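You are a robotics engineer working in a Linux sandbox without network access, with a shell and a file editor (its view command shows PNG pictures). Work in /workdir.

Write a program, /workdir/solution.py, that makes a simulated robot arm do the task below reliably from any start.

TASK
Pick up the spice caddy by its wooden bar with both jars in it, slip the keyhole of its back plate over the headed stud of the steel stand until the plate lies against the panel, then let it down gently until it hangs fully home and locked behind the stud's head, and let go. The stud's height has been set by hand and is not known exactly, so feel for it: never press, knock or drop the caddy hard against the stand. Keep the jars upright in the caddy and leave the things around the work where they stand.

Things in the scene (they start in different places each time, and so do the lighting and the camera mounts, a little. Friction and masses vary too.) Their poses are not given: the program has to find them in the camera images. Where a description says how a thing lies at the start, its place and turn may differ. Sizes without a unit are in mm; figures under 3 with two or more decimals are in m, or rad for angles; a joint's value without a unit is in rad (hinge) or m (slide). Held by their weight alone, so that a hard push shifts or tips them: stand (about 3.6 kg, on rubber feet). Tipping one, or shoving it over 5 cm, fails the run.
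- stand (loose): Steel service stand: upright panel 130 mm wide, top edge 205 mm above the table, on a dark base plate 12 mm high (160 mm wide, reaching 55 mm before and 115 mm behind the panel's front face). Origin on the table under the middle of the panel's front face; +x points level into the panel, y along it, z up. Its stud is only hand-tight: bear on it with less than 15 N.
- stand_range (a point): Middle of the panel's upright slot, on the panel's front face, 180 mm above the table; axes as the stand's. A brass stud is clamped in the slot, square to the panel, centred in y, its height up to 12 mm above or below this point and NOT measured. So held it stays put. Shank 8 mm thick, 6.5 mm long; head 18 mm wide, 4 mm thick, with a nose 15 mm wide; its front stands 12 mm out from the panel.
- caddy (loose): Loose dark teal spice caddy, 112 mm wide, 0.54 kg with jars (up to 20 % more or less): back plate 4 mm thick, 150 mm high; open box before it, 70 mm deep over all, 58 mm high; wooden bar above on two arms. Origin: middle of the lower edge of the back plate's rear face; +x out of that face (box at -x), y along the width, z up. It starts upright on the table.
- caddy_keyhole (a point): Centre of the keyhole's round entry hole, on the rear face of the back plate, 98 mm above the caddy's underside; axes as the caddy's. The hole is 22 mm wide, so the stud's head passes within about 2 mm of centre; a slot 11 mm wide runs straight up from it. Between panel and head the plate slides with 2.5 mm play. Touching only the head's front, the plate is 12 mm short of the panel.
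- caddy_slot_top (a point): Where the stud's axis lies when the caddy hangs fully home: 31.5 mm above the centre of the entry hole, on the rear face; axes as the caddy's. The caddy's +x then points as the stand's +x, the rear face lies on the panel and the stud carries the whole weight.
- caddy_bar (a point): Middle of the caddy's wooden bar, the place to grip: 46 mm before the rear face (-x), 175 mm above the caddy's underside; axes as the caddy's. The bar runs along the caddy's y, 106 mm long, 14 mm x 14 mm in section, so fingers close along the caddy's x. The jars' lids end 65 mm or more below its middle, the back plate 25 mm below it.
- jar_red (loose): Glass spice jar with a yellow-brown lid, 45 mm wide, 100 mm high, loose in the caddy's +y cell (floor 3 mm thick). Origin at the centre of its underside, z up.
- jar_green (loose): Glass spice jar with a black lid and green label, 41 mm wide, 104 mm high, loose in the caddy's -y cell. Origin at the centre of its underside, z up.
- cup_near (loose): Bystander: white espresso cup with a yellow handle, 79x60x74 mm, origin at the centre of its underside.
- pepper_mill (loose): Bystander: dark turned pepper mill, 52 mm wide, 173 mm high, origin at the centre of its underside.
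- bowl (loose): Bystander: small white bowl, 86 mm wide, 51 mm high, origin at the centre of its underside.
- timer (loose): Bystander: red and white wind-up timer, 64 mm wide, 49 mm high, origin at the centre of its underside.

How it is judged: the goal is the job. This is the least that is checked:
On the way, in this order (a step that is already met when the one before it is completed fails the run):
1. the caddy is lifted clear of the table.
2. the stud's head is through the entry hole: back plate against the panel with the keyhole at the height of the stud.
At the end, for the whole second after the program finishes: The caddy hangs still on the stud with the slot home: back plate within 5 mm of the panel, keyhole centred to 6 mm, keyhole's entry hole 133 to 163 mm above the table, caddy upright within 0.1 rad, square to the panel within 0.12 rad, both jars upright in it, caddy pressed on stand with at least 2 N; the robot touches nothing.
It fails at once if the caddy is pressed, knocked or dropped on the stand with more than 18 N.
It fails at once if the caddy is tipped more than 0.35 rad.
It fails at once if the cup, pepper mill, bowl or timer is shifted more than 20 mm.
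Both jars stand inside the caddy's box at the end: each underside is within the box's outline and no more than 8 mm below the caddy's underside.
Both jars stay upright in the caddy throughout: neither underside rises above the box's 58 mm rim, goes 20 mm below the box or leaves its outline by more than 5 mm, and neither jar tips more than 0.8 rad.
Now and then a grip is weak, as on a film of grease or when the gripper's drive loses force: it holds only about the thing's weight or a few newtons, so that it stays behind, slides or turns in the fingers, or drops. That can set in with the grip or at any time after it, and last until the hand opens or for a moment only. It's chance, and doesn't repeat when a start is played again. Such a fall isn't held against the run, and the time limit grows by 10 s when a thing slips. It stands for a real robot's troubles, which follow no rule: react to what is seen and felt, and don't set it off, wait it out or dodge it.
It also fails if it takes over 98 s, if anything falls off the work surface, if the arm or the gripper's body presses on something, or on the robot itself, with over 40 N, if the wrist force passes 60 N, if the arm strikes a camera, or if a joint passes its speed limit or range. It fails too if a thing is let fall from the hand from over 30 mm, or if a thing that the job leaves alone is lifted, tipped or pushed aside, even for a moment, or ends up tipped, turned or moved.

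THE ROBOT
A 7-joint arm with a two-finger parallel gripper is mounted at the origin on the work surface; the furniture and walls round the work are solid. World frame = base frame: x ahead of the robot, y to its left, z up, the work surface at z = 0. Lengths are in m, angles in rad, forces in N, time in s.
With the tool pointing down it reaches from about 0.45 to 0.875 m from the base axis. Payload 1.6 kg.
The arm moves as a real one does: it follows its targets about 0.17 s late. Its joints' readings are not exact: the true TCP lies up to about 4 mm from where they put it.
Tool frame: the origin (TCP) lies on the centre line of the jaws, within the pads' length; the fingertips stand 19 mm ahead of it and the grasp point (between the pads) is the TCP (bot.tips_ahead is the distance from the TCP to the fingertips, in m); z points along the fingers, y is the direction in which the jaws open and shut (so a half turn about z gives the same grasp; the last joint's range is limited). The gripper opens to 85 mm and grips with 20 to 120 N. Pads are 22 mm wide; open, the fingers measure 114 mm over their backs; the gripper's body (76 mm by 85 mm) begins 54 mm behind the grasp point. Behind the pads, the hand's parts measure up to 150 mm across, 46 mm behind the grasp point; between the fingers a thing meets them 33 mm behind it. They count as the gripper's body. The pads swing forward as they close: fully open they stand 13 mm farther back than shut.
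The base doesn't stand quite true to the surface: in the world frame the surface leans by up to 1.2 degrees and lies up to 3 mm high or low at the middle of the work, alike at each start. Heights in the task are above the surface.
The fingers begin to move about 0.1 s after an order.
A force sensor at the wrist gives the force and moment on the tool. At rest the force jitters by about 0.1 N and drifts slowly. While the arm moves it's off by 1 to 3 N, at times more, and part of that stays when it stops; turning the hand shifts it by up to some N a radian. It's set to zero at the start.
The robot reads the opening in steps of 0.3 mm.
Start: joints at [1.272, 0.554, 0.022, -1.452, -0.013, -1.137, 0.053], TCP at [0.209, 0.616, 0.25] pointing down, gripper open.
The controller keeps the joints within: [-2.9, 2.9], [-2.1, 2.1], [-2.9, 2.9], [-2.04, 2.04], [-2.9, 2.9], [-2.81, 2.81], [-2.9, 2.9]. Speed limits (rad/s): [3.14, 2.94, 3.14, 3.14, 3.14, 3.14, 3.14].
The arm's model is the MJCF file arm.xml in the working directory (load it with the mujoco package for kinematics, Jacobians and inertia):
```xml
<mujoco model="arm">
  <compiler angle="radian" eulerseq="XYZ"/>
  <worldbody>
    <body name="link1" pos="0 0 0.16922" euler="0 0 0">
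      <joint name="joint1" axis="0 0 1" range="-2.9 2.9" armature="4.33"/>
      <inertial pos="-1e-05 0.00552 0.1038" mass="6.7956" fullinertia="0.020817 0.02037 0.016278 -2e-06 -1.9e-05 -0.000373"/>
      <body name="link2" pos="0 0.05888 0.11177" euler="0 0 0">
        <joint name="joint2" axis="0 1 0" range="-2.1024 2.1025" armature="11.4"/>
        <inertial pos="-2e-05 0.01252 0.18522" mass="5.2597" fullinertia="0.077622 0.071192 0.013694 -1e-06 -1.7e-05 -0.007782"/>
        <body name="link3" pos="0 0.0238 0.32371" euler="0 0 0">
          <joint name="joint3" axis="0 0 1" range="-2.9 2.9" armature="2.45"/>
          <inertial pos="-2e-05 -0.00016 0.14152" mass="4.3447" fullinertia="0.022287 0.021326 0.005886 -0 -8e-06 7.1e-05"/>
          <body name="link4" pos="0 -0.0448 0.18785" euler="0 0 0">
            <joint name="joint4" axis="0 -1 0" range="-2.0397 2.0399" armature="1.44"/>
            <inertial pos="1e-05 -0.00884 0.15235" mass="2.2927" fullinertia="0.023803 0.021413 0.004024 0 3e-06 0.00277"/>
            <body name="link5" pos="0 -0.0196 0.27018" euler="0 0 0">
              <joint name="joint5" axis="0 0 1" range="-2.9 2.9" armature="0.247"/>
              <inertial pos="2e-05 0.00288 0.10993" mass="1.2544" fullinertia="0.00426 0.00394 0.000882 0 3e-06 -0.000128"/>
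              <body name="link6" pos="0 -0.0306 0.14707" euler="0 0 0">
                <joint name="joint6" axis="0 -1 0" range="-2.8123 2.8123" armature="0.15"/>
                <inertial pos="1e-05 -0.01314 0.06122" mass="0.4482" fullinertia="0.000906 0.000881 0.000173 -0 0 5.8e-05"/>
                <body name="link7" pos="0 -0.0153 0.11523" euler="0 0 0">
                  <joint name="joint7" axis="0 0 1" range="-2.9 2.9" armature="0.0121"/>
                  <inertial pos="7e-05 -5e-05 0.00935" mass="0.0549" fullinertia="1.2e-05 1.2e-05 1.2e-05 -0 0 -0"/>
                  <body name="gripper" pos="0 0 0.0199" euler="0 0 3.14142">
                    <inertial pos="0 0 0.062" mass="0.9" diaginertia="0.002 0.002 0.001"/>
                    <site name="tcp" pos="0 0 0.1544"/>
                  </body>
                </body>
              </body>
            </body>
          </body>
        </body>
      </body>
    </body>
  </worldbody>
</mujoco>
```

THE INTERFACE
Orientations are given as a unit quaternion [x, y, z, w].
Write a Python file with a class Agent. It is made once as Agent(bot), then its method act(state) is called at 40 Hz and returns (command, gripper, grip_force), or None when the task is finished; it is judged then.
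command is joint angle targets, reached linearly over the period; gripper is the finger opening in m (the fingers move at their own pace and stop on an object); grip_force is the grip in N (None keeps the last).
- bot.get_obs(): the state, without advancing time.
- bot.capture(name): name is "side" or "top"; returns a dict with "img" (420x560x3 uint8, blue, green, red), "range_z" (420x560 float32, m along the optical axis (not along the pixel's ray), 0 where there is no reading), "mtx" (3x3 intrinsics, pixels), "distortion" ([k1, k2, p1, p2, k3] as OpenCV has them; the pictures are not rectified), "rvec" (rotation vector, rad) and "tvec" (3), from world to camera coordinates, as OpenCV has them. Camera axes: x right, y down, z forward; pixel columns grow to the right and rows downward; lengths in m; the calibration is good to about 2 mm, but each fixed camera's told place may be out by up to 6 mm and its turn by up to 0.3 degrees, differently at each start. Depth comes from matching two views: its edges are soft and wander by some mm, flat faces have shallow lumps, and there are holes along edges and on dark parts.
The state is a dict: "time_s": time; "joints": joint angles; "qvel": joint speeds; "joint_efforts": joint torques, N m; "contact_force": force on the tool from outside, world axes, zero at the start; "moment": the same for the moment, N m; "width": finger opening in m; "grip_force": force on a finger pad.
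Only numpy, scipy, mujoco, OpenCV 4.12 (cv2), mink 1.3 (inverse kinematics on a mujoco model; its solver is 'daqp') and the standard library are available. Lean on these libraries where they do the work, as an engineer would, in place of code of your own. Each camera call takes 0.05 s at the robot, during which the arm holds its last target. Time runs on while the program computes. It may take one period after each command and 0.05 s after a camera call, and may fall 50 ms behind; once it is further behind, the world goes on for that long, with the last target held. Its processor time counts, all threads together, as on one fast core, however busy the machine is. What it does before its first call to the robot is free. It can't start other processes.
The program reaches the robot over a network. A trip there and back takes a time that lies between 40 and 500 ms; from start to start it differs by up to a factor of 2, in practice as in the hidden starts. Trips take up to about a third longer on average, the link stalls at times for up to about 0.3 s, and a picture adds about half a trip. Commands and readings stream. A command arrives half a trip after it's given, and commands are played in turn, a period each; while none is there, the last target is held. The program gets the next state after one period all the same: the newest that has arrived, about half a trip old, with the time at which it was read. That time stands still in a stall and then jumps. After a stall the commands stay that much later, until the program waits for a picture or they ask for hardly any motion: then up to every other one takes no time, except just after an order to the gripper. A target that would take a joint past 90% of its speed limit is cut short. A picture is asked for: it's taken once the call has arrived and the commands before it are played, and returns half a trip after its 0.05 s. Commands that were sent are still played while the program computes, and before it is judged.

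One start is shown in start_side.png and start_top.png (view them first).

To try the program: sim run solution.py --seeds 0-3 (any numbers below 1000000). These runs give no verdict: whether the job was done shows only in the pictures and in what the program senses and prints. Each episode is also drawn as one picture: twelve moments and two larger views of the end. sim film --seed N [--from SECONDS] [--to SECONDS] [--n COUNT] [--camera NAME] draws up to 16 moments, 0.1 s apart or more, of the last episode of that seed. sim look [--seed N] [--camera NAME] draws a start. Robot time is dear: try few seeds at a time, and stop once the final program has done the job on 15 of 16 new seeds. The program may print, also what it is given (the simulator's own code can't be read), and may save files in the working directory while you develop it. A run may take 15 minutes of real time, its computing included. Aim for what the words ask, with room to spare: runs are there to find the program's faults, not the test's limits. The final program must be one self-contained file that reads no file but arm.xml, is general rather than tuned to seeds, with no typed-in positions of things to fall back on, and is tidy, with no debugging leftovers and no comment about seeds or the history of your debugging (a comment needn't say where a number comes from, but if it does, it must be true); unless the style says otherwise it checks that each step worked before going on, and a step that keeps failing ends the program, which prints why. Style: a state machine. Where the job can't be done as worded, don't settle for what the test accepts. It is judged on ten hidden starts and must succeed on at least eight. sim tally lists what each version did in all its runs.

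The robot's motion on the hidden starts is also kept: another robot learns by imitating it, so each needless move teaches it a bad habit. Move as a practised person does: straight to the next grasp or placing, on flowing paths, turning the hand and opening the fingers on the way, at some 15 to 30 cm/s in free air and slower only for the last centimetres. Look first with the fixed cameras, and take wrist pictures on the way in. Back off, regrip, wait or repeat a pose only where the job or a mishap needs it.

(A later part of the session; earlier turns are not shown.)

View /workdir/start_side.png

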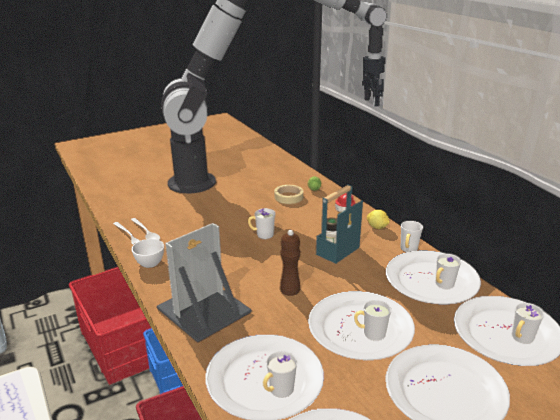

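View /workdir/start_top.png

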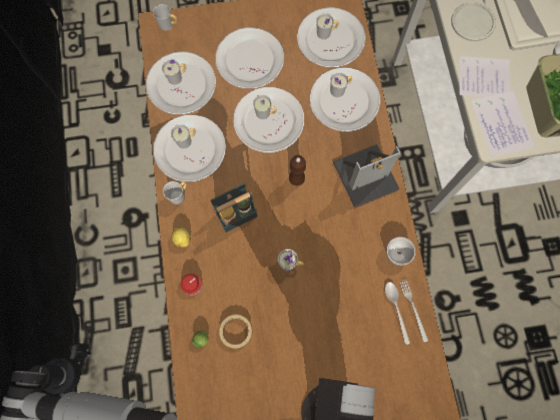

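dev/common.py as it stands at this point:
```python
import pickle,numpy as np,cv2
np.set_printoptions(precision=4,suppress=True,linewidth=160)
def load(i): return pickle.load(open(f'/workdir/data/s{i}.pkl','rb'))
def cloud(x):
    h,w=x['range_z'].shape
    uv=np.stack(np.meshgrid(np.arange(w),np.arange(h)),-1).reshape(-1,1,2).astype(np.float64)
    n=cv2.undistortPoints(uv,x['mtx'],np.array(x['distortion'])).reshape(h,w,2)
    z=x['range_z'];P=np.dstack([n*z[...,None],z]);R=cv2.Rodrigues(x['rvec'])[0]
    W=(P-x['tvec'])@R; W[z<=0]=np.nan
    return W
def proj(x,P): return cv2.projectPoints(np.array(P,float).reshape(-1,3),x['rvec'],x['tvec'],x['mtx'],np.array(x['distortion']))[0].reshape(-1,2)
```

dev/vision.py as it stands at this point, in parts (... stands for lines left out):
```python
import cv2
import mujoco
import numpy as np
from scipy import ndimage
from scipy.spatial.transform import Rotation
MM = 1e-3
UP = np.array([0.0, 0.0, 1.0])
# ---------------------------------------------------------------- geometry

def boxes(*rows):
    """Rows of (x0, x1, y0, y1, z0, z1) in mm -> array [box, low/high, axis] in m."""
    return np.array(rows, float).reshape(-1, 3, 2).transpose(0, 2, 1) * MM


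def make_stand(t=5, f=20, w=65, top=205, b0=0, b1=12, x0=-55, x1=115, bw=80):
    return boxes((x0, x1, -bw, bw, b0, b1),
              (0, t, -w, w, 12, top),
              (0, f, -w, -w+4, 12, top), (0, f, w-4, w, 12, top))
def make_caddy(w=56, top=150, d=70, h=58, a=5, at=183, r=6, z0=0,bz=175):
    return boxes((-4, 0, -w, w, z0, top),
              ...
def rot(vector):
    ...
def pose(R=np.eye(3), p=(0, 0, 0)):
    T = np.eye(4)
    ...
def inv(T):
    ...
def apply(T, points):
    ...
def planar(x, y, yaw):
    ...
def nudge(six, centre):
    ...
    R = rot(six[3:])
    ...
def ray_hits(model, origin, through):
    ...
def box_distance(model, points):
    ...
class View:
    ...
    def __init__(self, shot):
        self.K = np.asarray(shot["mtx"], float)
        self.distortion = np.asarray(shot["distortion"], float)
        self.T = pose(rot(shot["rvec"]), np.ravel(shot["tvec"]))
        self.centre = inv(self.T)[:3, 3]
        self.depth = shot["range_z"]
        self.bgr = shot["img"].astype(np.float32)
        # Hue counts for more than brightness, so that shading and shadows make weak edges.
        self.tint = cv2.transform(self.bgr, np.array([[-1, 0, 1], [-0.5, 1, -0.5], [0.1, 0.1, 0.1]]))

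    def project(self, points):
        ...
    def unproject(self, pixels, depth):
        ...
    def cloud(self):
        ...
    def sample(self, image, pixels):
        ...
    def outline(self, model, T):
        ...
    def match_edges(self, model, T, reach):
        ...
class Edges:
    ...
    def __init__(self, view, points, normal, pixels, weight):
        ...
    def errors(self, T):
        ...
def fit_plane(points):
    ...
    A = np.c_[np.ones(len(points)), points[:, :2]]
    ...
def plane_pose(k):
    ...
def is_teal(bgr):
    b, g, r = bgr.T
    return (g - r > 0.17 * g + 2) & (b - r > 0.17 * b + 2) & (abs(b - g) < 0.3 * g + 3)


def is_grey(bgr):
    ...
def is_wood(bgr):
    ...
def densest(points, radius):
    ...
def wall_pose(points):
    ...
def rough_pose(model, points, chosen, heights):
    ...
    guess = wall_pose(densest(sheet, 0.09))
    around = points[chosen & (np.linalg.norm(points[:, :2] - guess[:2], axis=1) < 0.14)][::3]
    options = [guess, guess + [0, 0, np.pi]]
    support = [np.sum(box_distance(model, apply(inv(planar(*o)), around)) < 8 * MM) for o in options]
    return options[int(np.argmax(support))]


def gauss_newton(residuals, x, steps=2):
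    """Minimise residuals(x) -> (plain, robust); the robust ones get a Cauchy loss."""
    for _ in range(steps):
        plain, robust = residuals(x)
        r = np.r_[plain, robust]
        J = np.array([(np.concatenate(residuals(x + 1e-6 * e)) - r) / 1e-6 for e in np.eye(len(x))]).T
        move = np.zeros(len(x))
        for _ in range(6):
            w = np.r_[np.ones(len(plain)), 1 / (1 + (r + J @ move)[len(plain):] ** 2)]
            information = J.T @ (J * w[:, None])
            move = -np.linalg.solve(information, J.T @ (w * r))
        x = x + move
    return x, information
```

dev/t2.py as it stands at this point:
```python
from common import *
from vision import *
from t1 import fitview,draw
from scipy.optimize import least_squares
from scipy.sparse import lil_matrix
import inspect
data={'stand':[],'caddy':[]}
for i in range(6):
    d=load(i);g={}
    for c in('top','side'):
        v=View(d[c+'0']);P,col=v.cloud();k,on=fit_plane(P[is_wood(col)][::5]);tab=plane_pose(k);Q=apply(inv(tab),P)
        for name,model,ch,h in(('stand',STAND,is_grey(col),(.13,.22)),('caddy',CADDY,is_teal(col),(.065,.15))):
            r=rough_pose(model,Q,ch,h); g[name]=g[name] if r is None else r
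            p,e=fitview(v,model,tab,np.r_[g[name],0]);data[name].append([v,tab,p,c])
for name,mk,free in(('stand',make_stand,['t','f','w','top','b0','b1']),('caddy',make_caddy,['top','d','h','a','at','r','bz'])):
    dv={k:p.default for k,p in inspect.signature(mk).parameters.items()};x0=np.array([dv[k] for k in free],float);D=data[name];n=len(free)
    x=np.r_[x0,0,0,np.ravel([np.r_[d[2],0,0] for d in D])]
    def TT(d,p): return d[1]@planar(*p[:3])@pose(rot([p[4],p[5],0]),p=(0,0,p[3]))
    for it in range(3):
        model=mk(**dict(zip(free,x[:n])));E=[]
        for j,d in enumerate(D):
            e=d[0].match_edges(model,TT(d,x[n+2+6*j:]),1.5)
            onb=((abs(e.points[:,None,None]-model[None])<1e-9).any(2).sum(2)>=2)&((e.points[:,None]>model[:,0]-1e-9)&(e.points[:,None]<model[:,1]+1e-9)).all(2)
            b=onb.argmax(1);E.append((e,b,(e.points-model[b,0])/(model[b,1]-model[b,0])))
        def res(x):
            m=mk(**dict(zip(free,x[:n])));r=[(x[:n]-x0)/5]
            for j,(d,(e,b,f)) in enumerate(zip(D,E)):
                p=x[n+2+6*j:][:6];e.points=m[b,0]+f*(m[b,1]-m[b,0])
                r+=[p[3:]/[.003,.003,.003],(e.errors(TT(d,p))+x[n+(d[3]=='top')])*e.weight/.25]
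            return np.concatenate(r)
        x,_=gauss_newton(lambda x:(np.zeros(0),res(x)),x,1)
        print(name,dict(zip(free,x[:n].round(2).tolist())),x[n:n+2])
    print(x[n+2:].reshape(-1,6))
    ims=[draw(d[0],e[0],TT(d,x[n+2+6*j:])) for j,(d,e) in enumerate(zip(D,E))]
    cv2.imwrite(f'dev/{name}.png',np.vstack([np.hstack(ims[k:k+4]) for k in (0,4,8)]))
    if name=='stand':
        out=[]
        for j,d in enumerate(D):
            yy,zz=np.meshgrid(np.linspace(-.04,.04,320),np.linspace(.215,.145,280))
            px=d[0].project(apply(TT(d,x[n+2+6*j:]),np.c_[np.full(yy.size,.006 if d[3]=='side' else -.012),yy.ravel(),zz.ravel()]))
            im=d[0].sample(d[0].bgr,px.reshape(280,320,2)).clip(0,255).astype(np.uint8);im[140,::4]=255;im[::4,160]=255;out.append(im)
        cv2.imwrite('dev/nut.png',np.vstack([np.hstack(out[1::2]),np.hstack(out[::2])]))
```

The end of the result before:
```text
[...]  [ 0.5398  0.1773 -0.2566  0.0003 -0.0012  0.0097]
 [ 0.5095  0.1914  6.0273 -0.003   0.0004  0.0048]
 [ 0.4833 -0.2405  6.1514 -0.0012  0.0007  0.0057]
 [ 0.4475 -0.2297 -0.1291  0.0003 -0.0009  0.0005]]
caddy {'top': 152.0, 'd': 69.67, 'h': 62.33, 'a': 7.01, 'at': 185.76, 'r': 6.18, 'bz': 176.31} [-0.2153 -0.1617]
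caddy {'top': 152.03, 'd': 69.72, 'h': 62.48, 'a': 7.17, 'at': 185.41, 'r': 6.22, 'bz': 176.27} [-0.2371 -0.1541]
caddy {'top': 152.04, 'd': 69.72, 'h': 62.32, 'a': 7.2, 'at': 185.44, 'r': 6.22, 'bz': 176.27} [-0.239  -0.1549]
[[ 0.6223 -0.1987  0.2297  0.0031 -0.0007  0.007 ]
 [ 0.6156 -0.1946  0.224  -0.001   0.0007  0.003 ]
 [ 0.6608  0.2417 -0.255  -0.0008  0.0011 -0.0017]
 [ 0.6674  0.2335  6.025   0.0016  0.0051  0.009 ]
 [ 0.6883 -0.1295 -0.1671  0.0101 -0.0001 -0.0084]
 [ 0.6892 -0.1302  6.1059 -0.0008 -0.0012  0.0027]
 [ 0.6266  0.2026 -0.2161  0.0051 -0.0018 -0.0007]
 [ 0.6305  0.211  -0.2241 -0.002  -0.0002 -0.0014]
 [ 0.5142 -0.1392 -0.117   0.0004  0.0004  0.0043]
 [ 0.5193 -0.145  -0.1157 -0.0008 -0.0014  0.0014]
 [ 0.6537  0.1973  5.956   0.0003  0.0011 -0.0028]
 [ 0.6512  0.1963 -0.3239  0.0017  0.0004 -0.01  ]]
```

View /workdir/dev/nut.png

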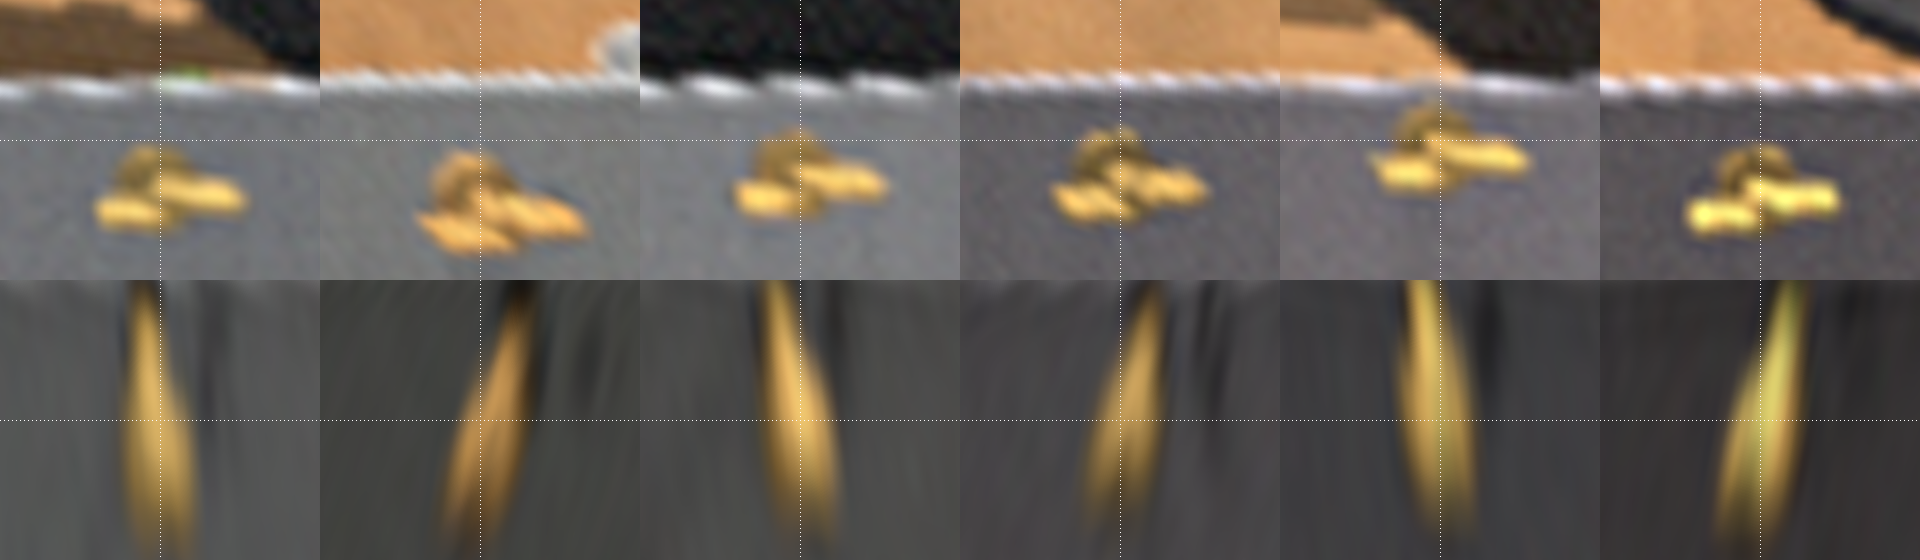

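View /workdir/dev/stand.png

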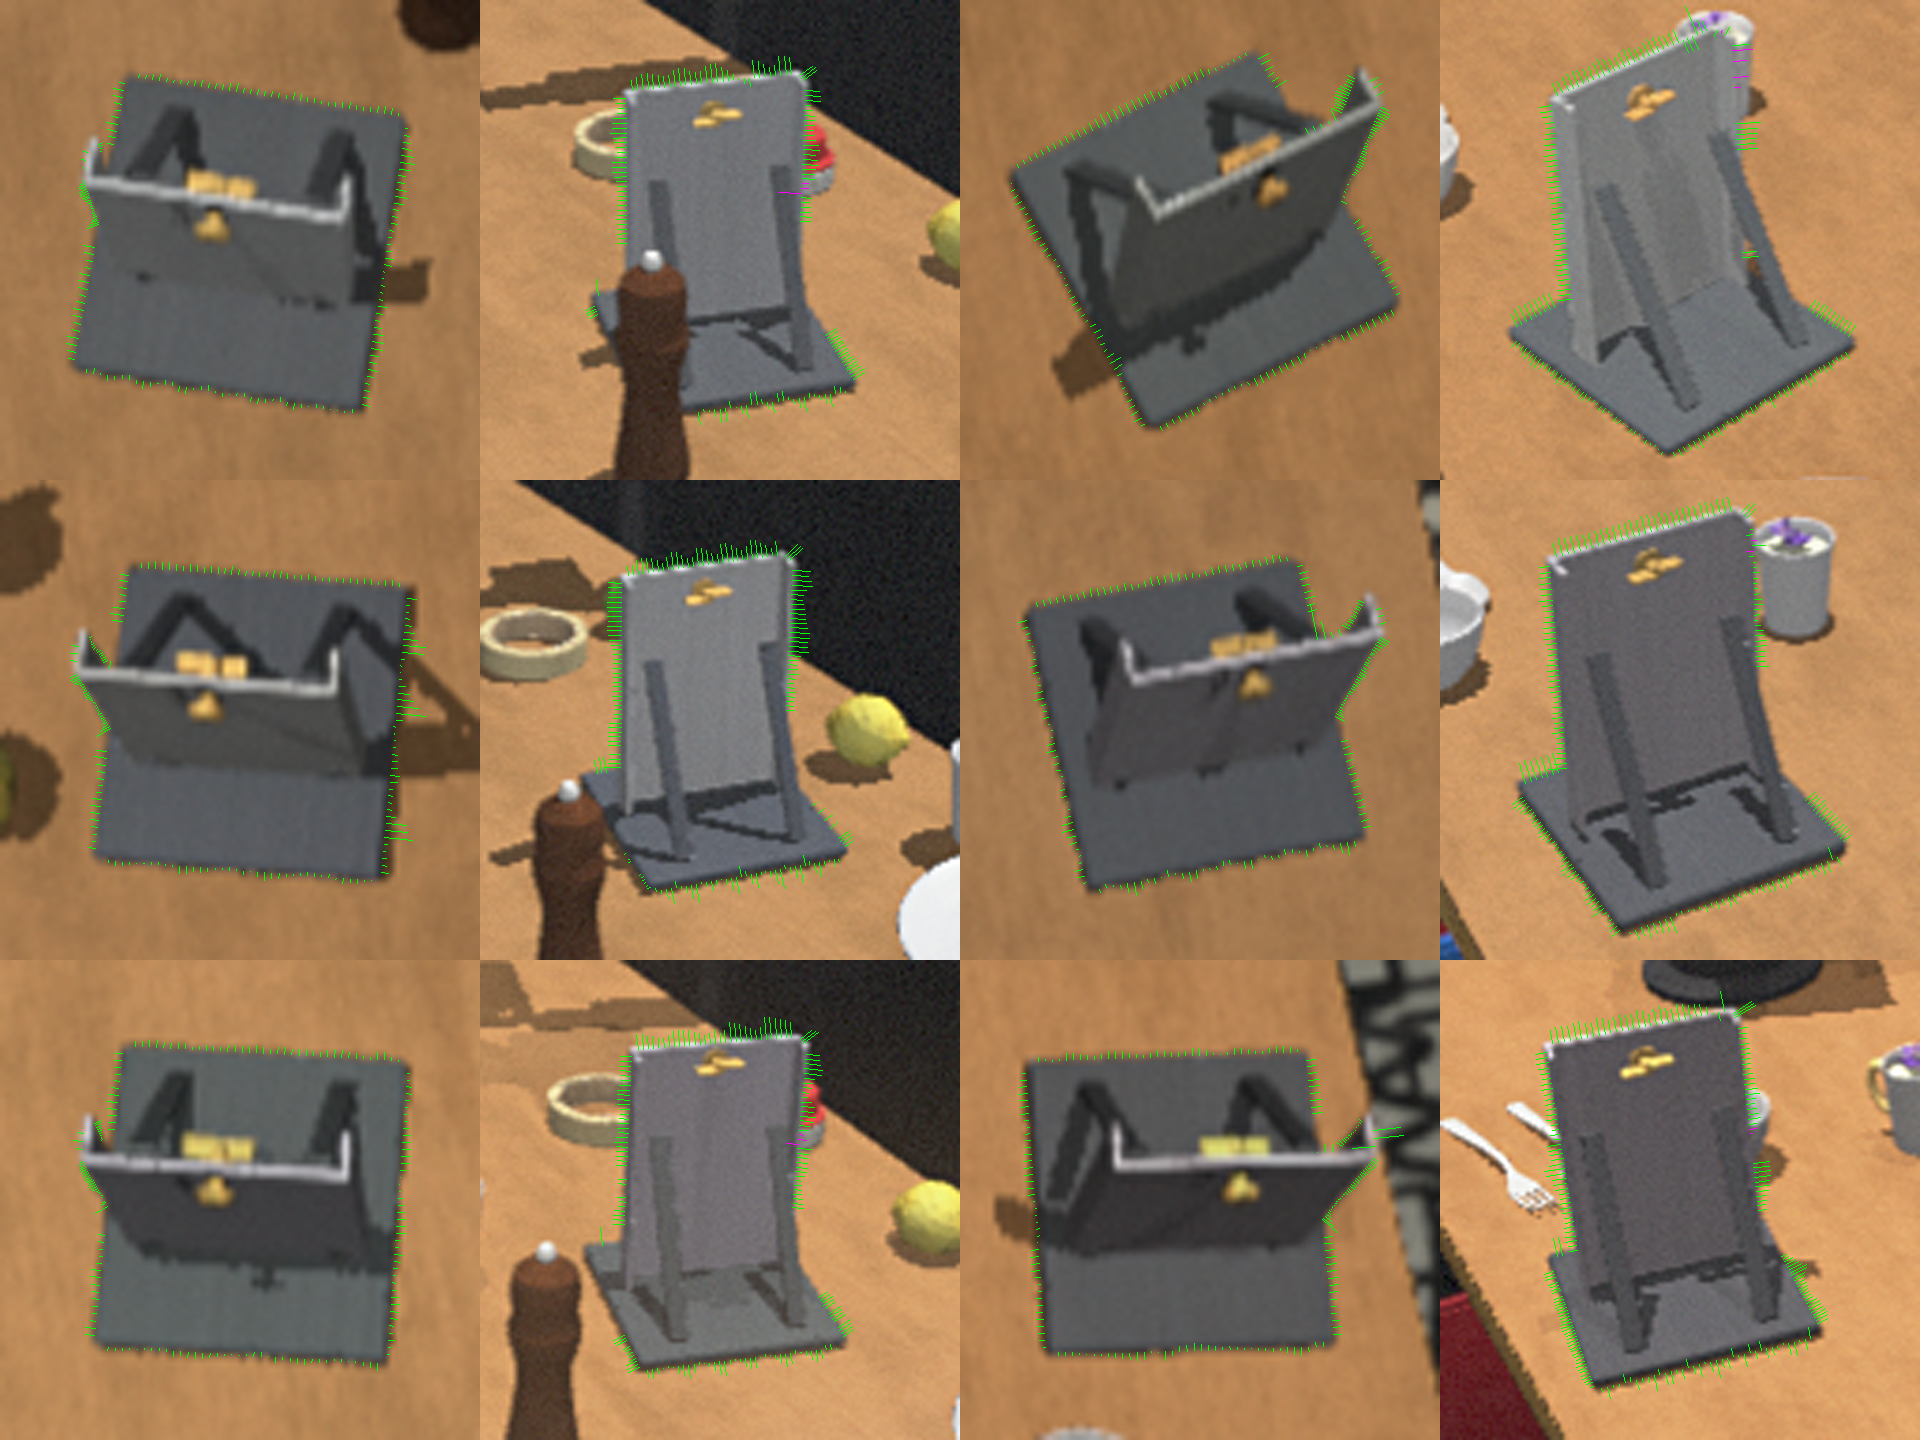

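```bash
cd /workdir; sed -i 's/cv2.transform(self.bgr, np/cv2.transform(160*(self.bgr\/160)**GAMMA\/GAMMA, np/; s/^MM = 1e-3/import os;GAMMA=float(os.environ.get("G",1))\nMM = 1e-3/; s/b0=0, b1/b0=3, b1/; s/t=5, f/t=4, f/; s/a=5, at=183/a=7, at=183/' dev/vision.py
sed -i "s/\['t','f','w','top','b0','b1'\]/['f','b0']/; s/\['top','d','h','a','at','r','bz'\]/['h','a','at','r']/; s/print(x\[n+2:\].reshape(-1,6))/print(x[n+2:].reshape(-1,2,6)[...,3:].mean(0),x[n+2:].reshape(-1,2,6)[...,3:].std(0),np.mean(np.log1p(res(x)**2)),np.diff(x[n+2:].reshape(-1,2,6)[...,:3],axis=1)[:,0].T)/" dev/t2.py
for g in 1 1.5 2.2; do (G=$g OMP_NUM_THREADS=1 python dev/t2.py > /tmp/g$g 2>&1 &) ; done; sleep 45; tail -n 30 /tmp/g*
```

```text
==> /tmp/g1 <==
stand {'f': 23.0, 'b0': 3.05} [-0.8007 -0.2313]
stand {'f': 23.33, 'b0': 3.12} [-0.8941 -0.2482]
stand {'f': 23.36, 'b0': 3.01} [-0.8926 -0.2515]
[[ 0.0034 -0.0012  0.011 ]
 [ 0.0192  0.0008  0.0106]] [[0.0023 0.0058 0.0048]
 [0.0022 0.001  0.0038]] 0.4194403928797488 [[ 0.0258  0.0261  0.0282  0.0275  0.0322  0.0272]
 [-0.0154 -0.0161 -0.0202 -0.0012 -0.0236 -0.0108]
 [-6.2873 -0.0101 -6.2867 -0.0054  6.2929 -6.2772]]
caddy {'h': 61.94, 'a': 7.07, 'at': 184.47, 'r': 6.18} [-0.2046 -0.1398]
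caddy {'h': 62.07, 'a': 7.13, 'at': 184.4, 'r': 6.2} [-0.214  -0.1292]
caddy {'h': 62.18, 'a': 7.13, 'at': 184.38, 'r': 6.2} [-0.2147 -0.1286]
[[ 0.0026 -0.0001  0.0007]
 [ 0.0012 -0.0039 -0.0162]] [[0.0036 0.0013 0.0045]
 [0.0017 0.0024 0.0076]] 0.36437399264752507 [[-0.0052  0.008   0.0016  0.0042  0.0064 -0.0007]
 [ 0.0038 -0.0095 -0.0009  0.0077 -0.0062 -0.0028]
 [-0.0033  6.2827  6.2719 -0.0085 -0.0006 -6.2904]]

==> /tmp/g1.5 <==
stand {'f': 22.95, 'b0': 2.01} [-0.6624 -0.1397]
stand {'f': 23.18, 'b0': 1.86} [-0.6998 -0.1521]
stand {'f': 23.22, 'b0': 1.9} [-0.704  -0.1551]
[[ 0.0014 -0.0008  0.0091]
 [ 0.0149 -0.0006  0.0065]] [[0.0018 0.0046 0.004 ]
 [0.0022 0.0013 0.0029]] 0.40974086724863046 [[ 0.0186  0.0201  0.021   0.0205  0.0264  0.0219]
 [-0.0113 -0.0136 -0.0163  0.0015 -0.0201 -0.0093]
 [-6.2862 -0.0115 -6.2842 -0.0044  6.2907 -6.2785]]
caddy {'h': 61.44, 'a': 7.06, 'at': 183.65, 'r': 5.89} [-0.0805  0.0206]
caddy {'h': 61.35, 'a': 7.05, 'at': 183.09, 'r': 5.88} [-0.0775  0.0322]
caddy {'h': 61.31, 'a': 7.04, 'at': 183.06, 'r': 5.88} [-0.0759  0.0335]
[[ 0.0017  0.0001  0.0022]
 [ 0.0014 -0.0038 -0.0144]] [[0.002  0.0013 0.006 ]
 [0.002  0.0021 0.0117]] 0.3678559524479134 [[-0.004   0.0084 -0.0009  0.0038  0.0074  0.0021]
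 [ 0.0034 -0.0102  0.0003  0.0076 -0.0068 -0.0047]
 [-0.0028  6.281   6.274  -0.0075 -0.0011 -6.2915]]

==> /tmp/g2.2 <==
stand {'f': 22.84, 'b0': 1.44} [-0.4261 -0.0224]
stand {'f': 23.13, 'b0': 1.09} [-0.445  -0.0445]
stand {'f': 23.15, 'b0': 1.07} [-0.4447 -0.0459]
[[ 0.0007 -0.0006  0.0056]
 [ 0.0091 -0.0027  0.0015]] [[0.0019 0.0023 0.004 ]
 [0.0023 0.0024 0.0016]] 0.3854054106071247 [[ 0.01    0.0126  0.0125  0.0121  0.0189  0.0133]
 [-0.0061 -0.0107 -0.0113  0.0048 -0.0154 -0.0069]
 [-6.2845 -0.011  -6.2781 -0.0043  6.2911 -6.2786]]
caddy {'h': 61.37, 'a': 7.17, 'at': 183.09, 'r': 5.73} [0.0541 0.1605]
caddy {'h': 62.16, 'a': 7.09, 'at': 182.4, 'r': 5.72} [0.0582 0.1518]
caddy {'h': 64.08, 'a': 7.13, 'at': 182.45, 'r': 5.76} [0.0471 0.1475]
[[ 0.0028 -0.      0.0045]
 [ 0.0018 -0.0067 -0.0197]] [[0.0024 0.0019 0.0072]
 [0.0012 0.0068 0.0202]] 0.3938545140269355 [[-0.0014  0.0076 -0.0006  0.0117  0.0083  0.0032]
 [ 0.0025 -0.0089  0.0005  0.0027 -0.0074 -0.0048]
 [ 0.0011  6.2808  6.2784 -0.0082  0.0032 -6.2812]]
```

```bash
cd /workdir; sed -i "s/\['f','b0'\]/eval(os.environ['F'])/; s/r=\[(x\[:n\]-x0)\/5\]/r=[(x[:n]-x0)\/10,x[n:n+2]\/.0001]/; s/\[.003,.003,.003\]/[.001,.002,.002]/; s/gauss_newton(lambda x:(np.zeros(0),res(x)),x,1)/gauss_newton(lambda x:(lambda r:(r[:n+2+3*len(D)],r[n+2+3*len(D):]))(res(x)),x,1)/; s/r+=\[p\[3:\]\/\[.001,.002,.002\],/r.insert(1,p[3:]\/[.001,.002,.002]);r+=[/" dev/t2.py
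export OMP_NUM_THREADS=1
F="['f','b0','b1','top','w','x0','x1','bw']" G=2.2 python dev/t2.py >/tmp/g1 2>&1 &
F="['f','b0','b1','top','w','x0','x1','bw']" G=1.6 python dev/t2.py >/tmp/g2 2>&1 &
(sleep 3; F="['f','b0','b1']" G=1.7 python dev/t2.py >/tmp/g3 2>&1) & wait; tail -n 30 /tmp/g[123]
```

View /workdir/dev/stand.png

```text
==> /tmp/g1 <==
stand {'f': 22.65, 'b0': -9.83, 'b1': 1.04, 'top': 198.24, 'w': 65.61, 'x0': -55.38, 'x1': 115.16, 'bw': 80.57} [-0.  0.]
stand {'f': 22.64, 'b0': -11.61, 'b1': -0.35, 'top': 197.11, 'w': 65.7, 'x0': -55.39, 'x1': 115.15, 'bw': 80.62} [-0.  0.]
stand {'f': 22.61, 'b0': -11.49, 'b1': -0.31, 'top': 197.19, 'w': 65.69, 'x0': -55.37, 'x1': 115.18, 'bw': 80.62} [-0.  0.]
[[ 0.0001 -0.0002  0.001 ]
 [-0.0001 -0.0014  0.0012]] [[0.0004 0.0014 0.0007]
 [0.0013 0.002  0.0007]] 0.3350788364350062 [[-0.0244 -0.0165 -0.0207 -0.0169 -0.0149 -0.021 ]
 [ 0.0141  0.0012  0.0105  0.0166  0.0046  0.0047]
 [-6.2817 -0.0111 -6.2789 -0.0029  6.2893 -6.2775]]
caddy {'h': 60.92, 'a': 7.78, 'at': 183.3, 'r': 5.8} [0. 0.]
caddy {'h': 60.83, 'a': 7.77, 'at': 183.2, 'r': 5.8} [0. 0.]
caddy {'h': 60.82, 'a': 7.77, 'at': 183.19, 'r': 5.8} [0. 0.]
[[ 0.0016 -0.0005  0.0037]
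 [ 0.0021 -0.0014 -0.0035]] [[0.0003 0.0014 0.0018]
 [0.001  0.0011 0.0011]] 0.4924362601350515 [[-0.0038  0.0077  0.0006  0.0076  0.0089  0.0004]
 [ 0.0037 -0.0086  0.      0.0047 -0.0077 -0.0027]
 [ 0.0109  6.2699  6.2798 -0.0253  0.0105 -6.2865]]

==> /tmp/g2 <==
stand {'f': 21.89, 'b0': -9.28, 'b1': 1.45, 'top': 198.95, 'w': 65.52, 'x0': -55.25, 'x1': 114.41, 'bw': 80.24} [-0.  0.]
stand {'f': 21.88, 'b0': -10.73, 'b1': 0.35, 'top': 198.04, 'w': 65.59, 'x0': -55.28, 'x1': 114.38, 'bw': 80.27} [-0.  0.]
stand {'f': 21.88, 'b0': -10.9, 'b1': 0.22, 'top': 197.92, 'w': 65.6, 'x0': -55.27, 'x1': 114.4, 'bw': 80.27} [-0.  0.]
[[ 0.0001 -0.0002  0.0009]
 [-0.0001 -0.0009  0.0011]] [[0.0004 0.0013 0.0007]
 [0.0014 0.0018 0.0005]] 0.31284900558530043 [[-0.0233 -0.0156 -0.0202 -0.0156 -0.0145 -0.02  ]
 [ 0.0137  0.001   0.0104  0.0162  0.0046  0.0044]
 [-6.2847 -0.014  -6.2812 -0.0039  6.2879 -6.2774]]
caddy {'h': 60.63, 'a': 7.07, 'at': 183.35, 'r': 5.72} [0. 0.]
caddy {'h': 60.57, 'a': 7.09, 'at': 183.41, 'r': 5.72} [0. 0.]
caddy {'h': 60.56, 'a': 7.09, 'at': 183.4, 'r': 5.72} [0. 0.]
[[ 0.001  -0.0004  0.0017]
 [ 0.001  -0.0007 -0.0028]] [[0.0004 0.0012 0.0025]
 [0.0011 0.0012 0.0011]] 0.4073147897271293 [[-0.0063  0.0061 -0.0013  0.0037  0.0067 -0.0021]
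 [ 0.0045 -0.0078  0.0005  0.0071 -0.0067 -0.0018]
 [ 0.0039  6.2793  6.2703 -0.0129 -0.0055 -6.2916]]

==> /tmp/g3 <==
stand {'f': 21.81, 'b0': -0.28, 'b1': 8.32} [-0. -0.]
stand {'f': 21.82, 'b0': -0.31, 'b1': 8.13} [-0. -0.]
stand {'f': 21.82, 'b0': -0.31, 'b1': 8.11} [-0. -0.]
[[-0.0003 -0.0002  0.0026]
 [-0.0006 -0.0009  0.0017]] [[0.0005 0.0008 0.0004]
 [0.0012 0.0018 0.001 ]] 0.342533893744421 [[-0.0087 -0.0016 -0.0056 -0.0017  0.0008 -0.0052]
 [ 0.0058 -0.0048  0.0022  0.0106 -0.0038 -0.0008]
 [-6.2814 -0.0101 -6.2754 -0.0023  6.2933 -6.2787]]
caddy {'h': 60.69, 'a': 7.21, 'at': 183.33, 'r': 5.73} [0. 0.]
caddy {'h': 60.62, 'a': 7.22, 'at': 183.38, 'r': 5.73} [0. 0.]
caddy {'h': 60.61, 'a': 7.22, 'at': 183.37, 'r': 5.73} [0. 0.]
[[ 0.0012 -0.0004  0.0021]
 [ 0.0012 -0.0008 -0.0029]] [[0.0004 0.0012 0.0025]
 [0.0011 0.0011 0.0011]] 0.41690610553813146 [[-0.0058  0.0065 -0.0011  0.0041  0.007  -0.0016]
 [ 0.0043 -0.008   0.0004  0.0069 -0.0069 -0.002 ]
 [ 0.0051  6.2775  6.2719 -0.014  -0.0028 -6.2908]]
```

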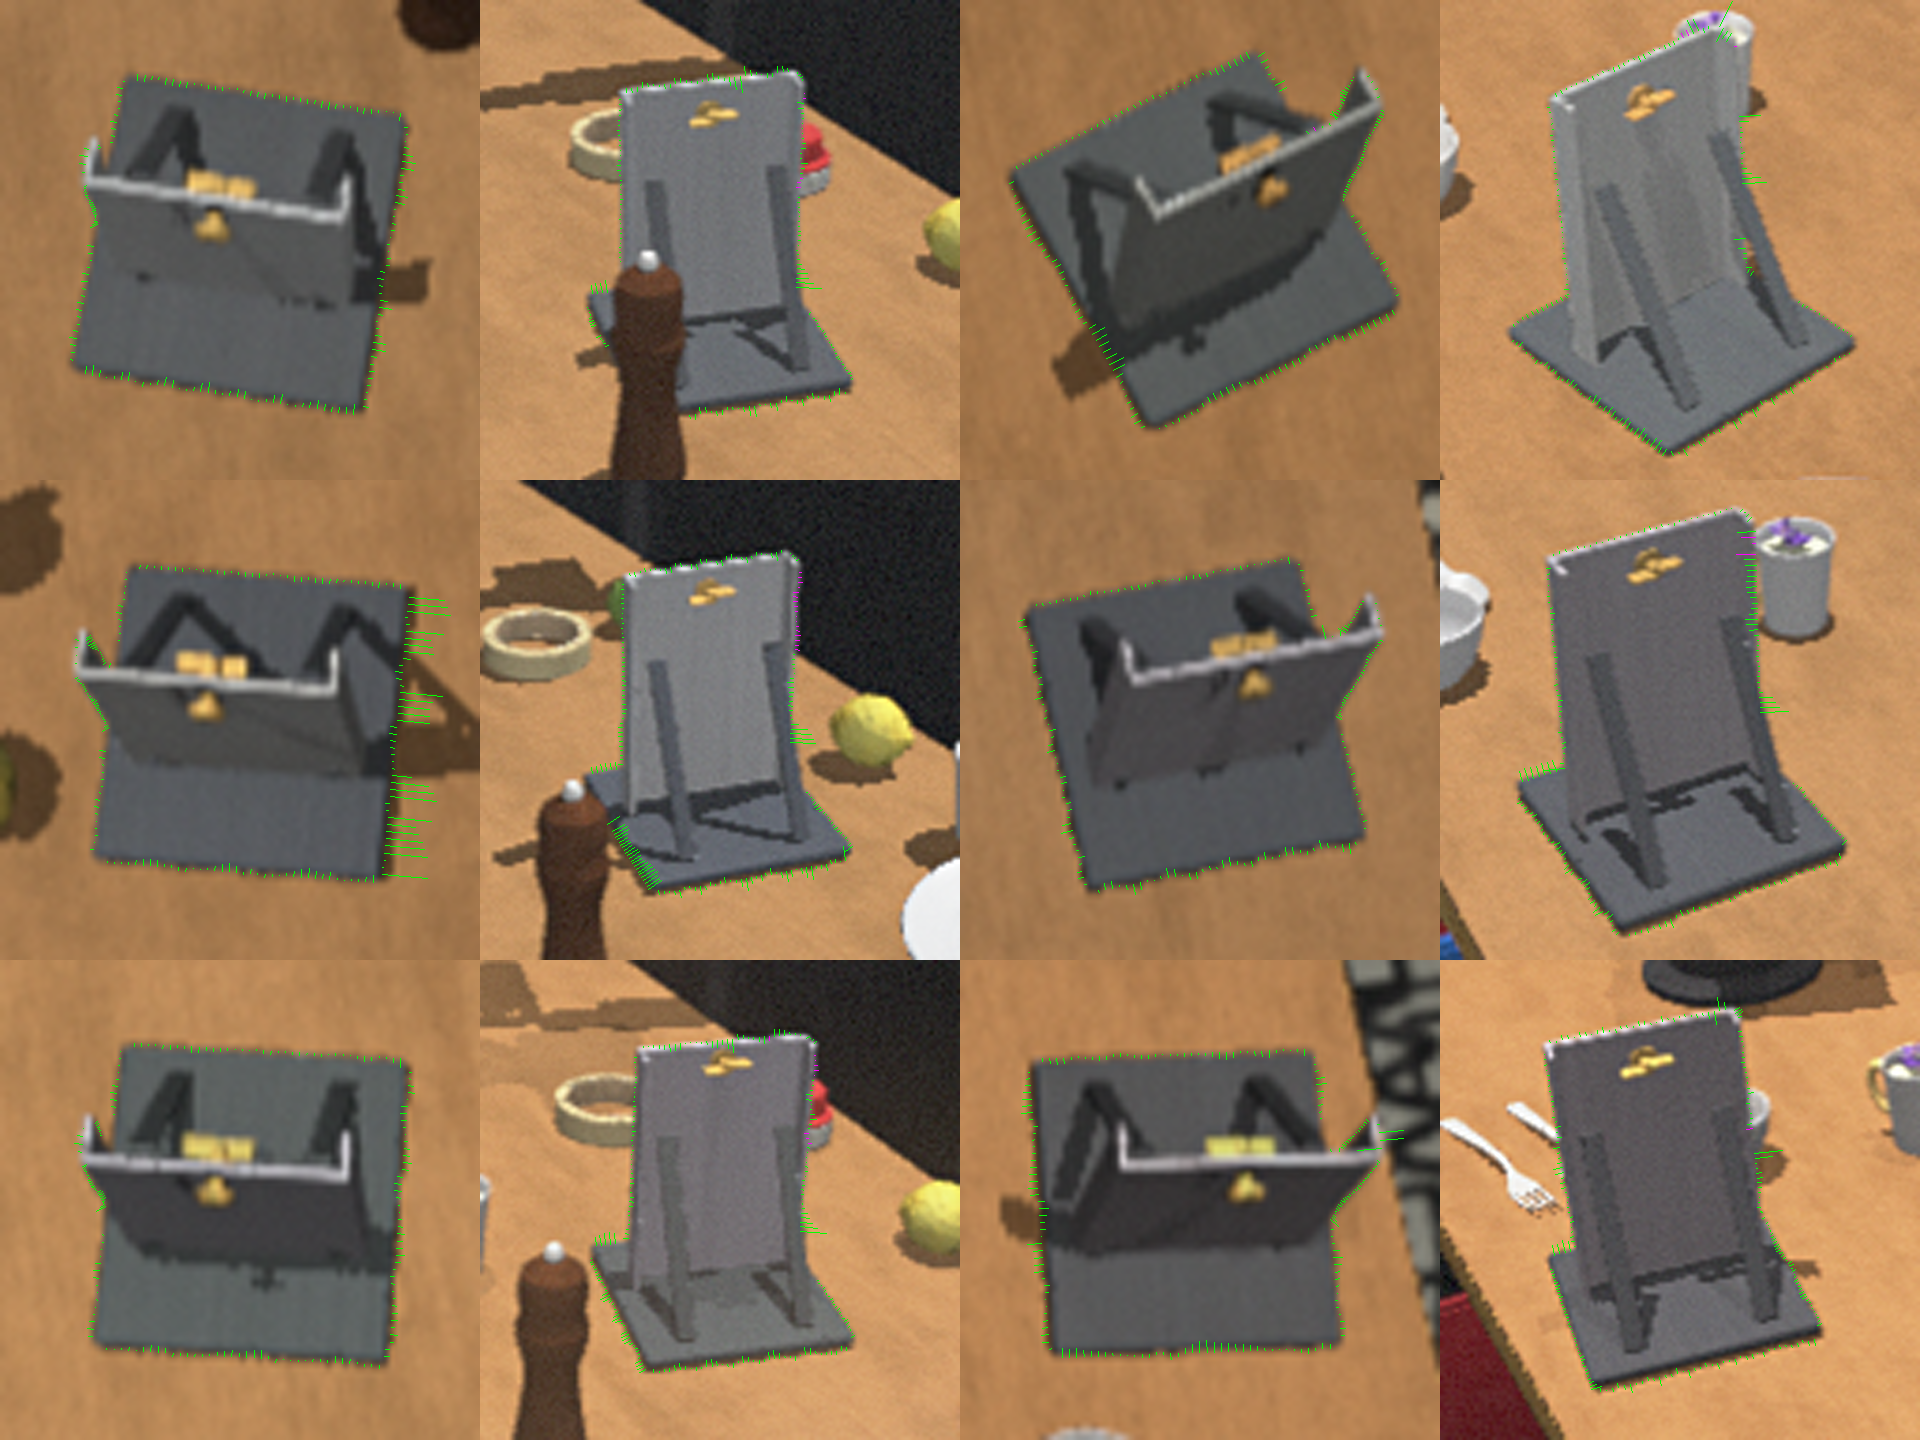

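```bash
cd /workdir; python - <<'E'
s=open('dev/vision.py').read()
a=s.index('def make_stand');b=s.index('def rot(')
s=s[:a]+'''# Shapes as the cameras see them.
STAND = boxes((-55, 115, -80, 80, 0, 8),                              # base plate
              (0, 4, -65, 65, 8, 205),                                # panel
              (0, 22, -65, -61, 8, 205), (0, 22, 61, 65, 8, 205))     # its flanges
CADDY = boxes((-4, 0, -56, 56, 0, 150),                               # back plate
              (-70, 0, -56, 56, 0, 59),                               # box
              (-53, -39, -56, -53, 58, 183), (-53, -39, 53, 56, 58, 183),     # arms
              (-51.8, -40.2, -53, 53, 169.2, 180.8))                  # bar, corners rounded
BAR = np.array([-46, 0, 175]) * MM
KEYHOLE = np.array([0, 0, 98]) * MM
NUT_BEHIND = 12 * MM         # middle of the stud's wing nut, behind the panel's front face


'''+s[b:]
s=s.replace('import os;GAMMA=float(os.environ.get("G",1))\n','')
s=s.replace('''        # Hue counts for more than brightness, so that shading and shadows make weak edges.
        self.tint = cv2.transform(160*(self.bgr/160)**GAMMA/GAMMA, np''','''        # Hue counts for more than brightness, so that shading and shadows make weak edges.
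        light = 100 * (self.bgr / 160) ** 1.6
        self.tint = cv2.transform(light, np''')
s=s.replace("(g - r > 0.17 * g + 2) & (b - r > 0.17 * b + 2)","(g - r > 0.11 * g + 2) & (b - r > 0.11 * b + 2)")
s+='''

class Survey:
    """Joint estimate of the cameras' pose errors, the table, the stand and the caddy."""

    CAMERA = {"side": slice(0, 6), "top": slice(6, 12)}
    TABLE, STAND, CADDY = slice(12, 15), slice(15, 18), slice(18, 21)
    CAMERA_SIGMA = np.tile([0.0035] * 3 + [0.003] * 3, 2)

    def __init__(self, views):
        self.views = views
        self.x = np.zeros(21)
        self.clouds = {name: view.cloud() for name, view in views.items()}

    def table(self, x):
        return plane_pose(x[self.TABLE])

    def placed(self, x, thing):
        return self.table(x) @ planar(*x[thing])

    def told(self, x, name):
        """From the world to the world as this camera's told pose has it."""
        return nudge(x[self.CAMERA[name]], self.views[name].centre)

    def locate(self):
        """Fit everything; False if the stand or the caddy isn't found."""
        planes, patches, starts = {}, {}, {}
        for name, (points, colours) in self.clouds.items():
            wood = points[is_wood(colours)][::7]
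            planes[name], on = fit_plane(wood)
            patch = wood[on][::max(1, on.sum() // 40)]
            patch[:, 2] = planes[name][0] + patch[:, :2] @ planes[name][1:]
            patches[name] = patch
        self.x[self.TABLE] = np.mean(list(planes.values()), 0)
        things = ((STAND, self.STAND, is_grey, (0.13, 0.22)), (CADDY, self.CADDY, is_teal, (0.065, 0.15)))
        edges = []
        for model, thing, coloured, heights in things:
            guesses = [rough_pose(model, apply(inv(plane_pose(planes[name])), points), coloured(colours), heights)
                       for name, (points, colours) in self.clouds.items()]
            guesses = [g for g in guesses if g is not None]
            if not guesses:
                return False
            for name, view in self.views.items():
                fits = [fit_on_table(view, model, plane_pose(planes[name]), g) for g in guesses]
                starts[name] = max(fits, key=lambda fit: fit[0])
            score, self.x[thing], _ = max(starts.values(), key=lambda fit: fit[0])
            if score < 60:
                return False
            edges += [(name, thing, fit[2]) for name, fit in starts.items()
                      if fit[0] >= 40 and np.linalg.norm(fit[1][:2] - self.x[thing][:2]) < 0.035]

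        def residuals(x):
            told = {name: self.told(x, name) for name in self.views}
            level = [apply(inv(told[name] @ self.table(x)), patch)[:, 2] / 0.005 for name, patch in patches.items()]
            misfit = [e.errors(told[name] @ self.placed(x, thing)) * e.weight for name, thing, e in edges]
            return np.concatenate([x[:12] / self.CAMERA_SIGMA, *level]), np.concatenate(misfit)

        self.x, self.information = gauss_newton(residuals, self.x, (3.0, 0.3))
        self.edges = edges
        return True


def fit_on_table(view, model, table, guess):
    """Pull a rough (x, y, yaw) on to one picture's edges -> (agreeing points, pose, edges)."""
    x = guess
    for reach in (6, 4, 2.5, 1.5):
        edges = view.match_edges(model, table @ planar(*x), reach)
        if len(edges.points) < 20:
            return 0, guess, edges
        x, _ = gauss_newton(lambda p: ((p - guess) / 0.05, edges.errors(table @ planar(*p)) * edges.weight),
                            x, (0.2 * reach,))
    return np.sum(abs(edges.errors(table @ planar(*x))) < 0.5), x, edges


def nut_position(view, stand):
    """(y, z) in the stand's frame of the brass wing nut behind the stud, or None if it isn't seen."""
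    y, z = np.meshgrid(np.arange(-28, 28.1, 0.5) * MM, np.arange(150, 203.1, 0.5) * MM)
    grid = np.c_[np.full(y.size, NUT_BEHIND), y.ravel(), z.ravel()]
    b, _, r = cv2.split(view.sample(view.bgr, view.project(apply(stand, grid)).reshape(*y.shape, 2)))
    warmth = (r - b) / (r + b + 1)
    warmth -= np.median(warmth)
    labels, count = ndimage.label(warmth > 0.1)
    if count == 0:
        return None
    blob = labels == 1 + np.argmax(np.bincount(labels.ravel())[1:])
    weight = blob * np.clip((warmth - 0.1) / 0.12, 0, 1)
    if not 150 < weight.sum() / 4 < 900:
        return None
    return np.array([np.sum(weight * y), np.sum(weight * z)]) / weight.sum()
'''
a=s.index('def gauss_newton');b=s.index('class Survey')
s=s[:a]+'''def gauss_newton(residuals, x, scales):
    """Minimise residuals(x) -> (weighted terms, pixel errors), one step per scale of the pixels'
    Cauchy loss. Returns x and its information matrix."""
    for scale in scales:
        plain, pixels = residuals(x)
        r = np.r_[plain, pixels]
        J = np.array([(np.concatenate(residuals(x + 1e-6 * e)) - r) / 1e-6 for e in np.eye(len(x))]).T
        move = np.zeros(len(x))
        for _ in range(6):
            left = (r + J @ move)[len(plain):]
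            w = np.r_[np.ones(len(plain)), 1 / (1 + (left / scale) ** 2) / PIXEL_SIGMA ** 2]
            information = J.T @ (J * w[:, None])
            move = -np.linalg.solve(information, J.T @ (w * r))
        x = x + move
    return x, information


'''+s[b:]
s=s.replace("NUT_BEHIND =","PIXEL_SIGMA = 0.8            # per edge point; generous, since neighbours err alike\nNUT_BEHIND =").replace("(3.0, 0.3))","(5.0, 1.0, 0.35))")
open('dev/vision.py','w').write(s)
E
cat > dev/t3.py <<'E'
from common import *
from vision import *
import time
for i in range(6):
  d=load(i)
  for k in '01':
    t=time.process_time();S=Survey({c:View(d[c+k]) for c in('side','top')});ok=S.locate();x=S.x
    T=S.told(x,'side')@S.placed(x,S.STAND);n=nut_position(S.views['side'],T);eye=apply(inv(T),S.views['side'].centre)
    print(i,ok,round(time.process_time()-t,2),x[12:],'nut',n*1e3,eye[1:]/eye[0],[np.median(abs(e.errors(S.told(x,nm)@S.placed(x,th)))).round(2).item() for nm,th,e in S.edges])
  print('   cam',x[:12]*1e3)
print(np.sqrt(np.diag(np.linalg.inv(S.information)))*1e3)
m=mujoco.MjModel.from_xml_path('arm.xml');D=mujoco.MjData(m);D.qpos[:]=[1.272, 0.554, 0.022, -1.452, -0.013, -1.137, 0.053];mujoco.mj_forward(m,D);print(D.site_xpos,D.site_xmat.reshape(3,3))
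E
OMP_NUM_THREADS=1 python dev/t3.py
```

```text
0 True 0.78 [-0.      0.0043  0.0046  0.5507  0.1459 -0.2945  0.6194 -0.196   0.2256] nut [ -0.0145 183.1223] [-0.2856  0.6256] [0.09, 0.12, 0.13, 0.12]
0 True 0.61 [ 0.      0.0039  0.0046  0.5507  0.146  -0.2943  0.6194 -0.196   0.2256] nut [ -0.0845 183.1415] [-0.286   0.6263] [0.09, 0.12, 0.13, 0.11]
   cam [-1.7046  0.498  -0.5692  1.4827  0.4455  0.4535  1.7028 -0.4981  0.5745 -2.081  -2.1168 -0.129 ]
1 True 0.77 [-0.0038  0.0061  0.0006  0.6422 -0.185   0.2676  0.6622  0.2359 -0.2559] nut [ -1.2898 179.1416] [-0.7232  0.9082] [0.11, 0.1, 0.17, 0.08]
1 True 0.84 [-0.004   0.0066  0.0009  0.6423 -0.185   0.2678  0.6624  0.2359  6.0277] nut [ -1.2351 179.162 ] [-0.723  0.907] [0.11, 0.1, 0.15, 0.08]
   cam [ 0.2013 -1.657   0.1412 -0.3681 -0.1479 -1.6813 -0.2101  1.6561 -0.1386  1.4121  0.4271  3.4476]
2 True 0.78 [-0.0035  0.0087  0.006   0.5643  0.2208 -0.2456  0.6888 -0.1293 -0.1729] nut [ -1.037  185.8317] [-0.3837  0.6336] [0.16, 0.12, 0.1, 0.05]
2 True 0.71 [-0.0028  0.0082  0.0057  0.5645  0.2208 -0.2458  0.6889 -0.1292  6.1102] nut [ -0.9859 185.8525] [-0.3837  0.6339] [0.16, 0.11, 0.1, 0.06]
   cam [-0.978  -0.3551 -1.9529  0.6047 -2.0137  0.9866  0.9802  0.361   1.9507 -1.3667 -0.8166 -0.0858]
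3 True 0.82 [-0.0041  0.0069 -0.0053  0.6261 -0.2074  0.0514  0.6276  0.2085 -0.2123] nut [ -1.5571 185.8819] [-0.429   0.7905] [0.12, 0.08, 0.17, 0.11]
3 True 0.82 [-0.0041  0.0067 -0.0055  0.626  -0.2074  0.0519  0.6276  0.2085 -0.2121] nut [ -1.5637 185.8989] [-0.4297  0.7911] [0.12, 0.08, 0.17, 0.11]
   cam [-0.5229  2.6745 -0.4838 -0.4921 -0.9808 -1.1989  0.524  -2.6741  0.4847 -1.3845  0.1221 -1.5147]
4 True 0.69 [-0.0038  0.0056  0.0031  0.5405  0.1756  6.0274  0.52   -0.1409 -0.1207] nut [ -0.2239 191.9821] [-0.3364  0.6401] [0.13, 0.09, 0.11, 0.12]
4 True 0.68 [-0.0039  0.0065  0.0031  0.5406  0.1753 -0.2559  0.5201 -0.1412 -0.1209] nut [ -0.1809 191.9358] [-0.3357  0.6386] [0.13, 0.09, 0.11, 0.13]
   cam [ 0.829  -1.9131  2.0707  2.1642  0.2783  3.0267 -0.8239  1.9117 -2.074  -0.0048  2.5241 -1.3018]
5 True 0.83 [-0.005   0.007   0.002   0.4781 -0.2365 -0.1292  0.6526  0.198  -0.3256] nut [ -0.752  182.3791] [-0.1515  0.6424] [0.11, 0.13, 0.19, 0.1]
5 True 0.82 [-0.0056  0.0082  0.0018  0.4781 -0.2365  6.154   0.6527  0.198  -0.3259] nut [ -0.7044 182.4442] [-0.1514  0.6404] [0.11, 0.13, 0.19, 0.1]
   cam [-2.2157 -1.1166  1.6045  2.5632 -0.0256  1.7211  2.2121  1.1114 -1.6131 -1.0571  0.5138  0.6926]
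[2.9388 3.0298 2.9104 2.3383 2.1242 2.0481 2.939  3.0297 2.9103 2.153  2.0113 2.3037 3.2339 2.4468 2.3733 3.4369 3.8082 4.0003 3.5129 3.775  6.6421]
[[0.2089 0.6151 0.2499]] [[ 0.3216  0.9469 -0.0001]
 [ 0.9469 -0.3216 -0.0013]
 [-0.0013  0.0003 -1.    ]]
```

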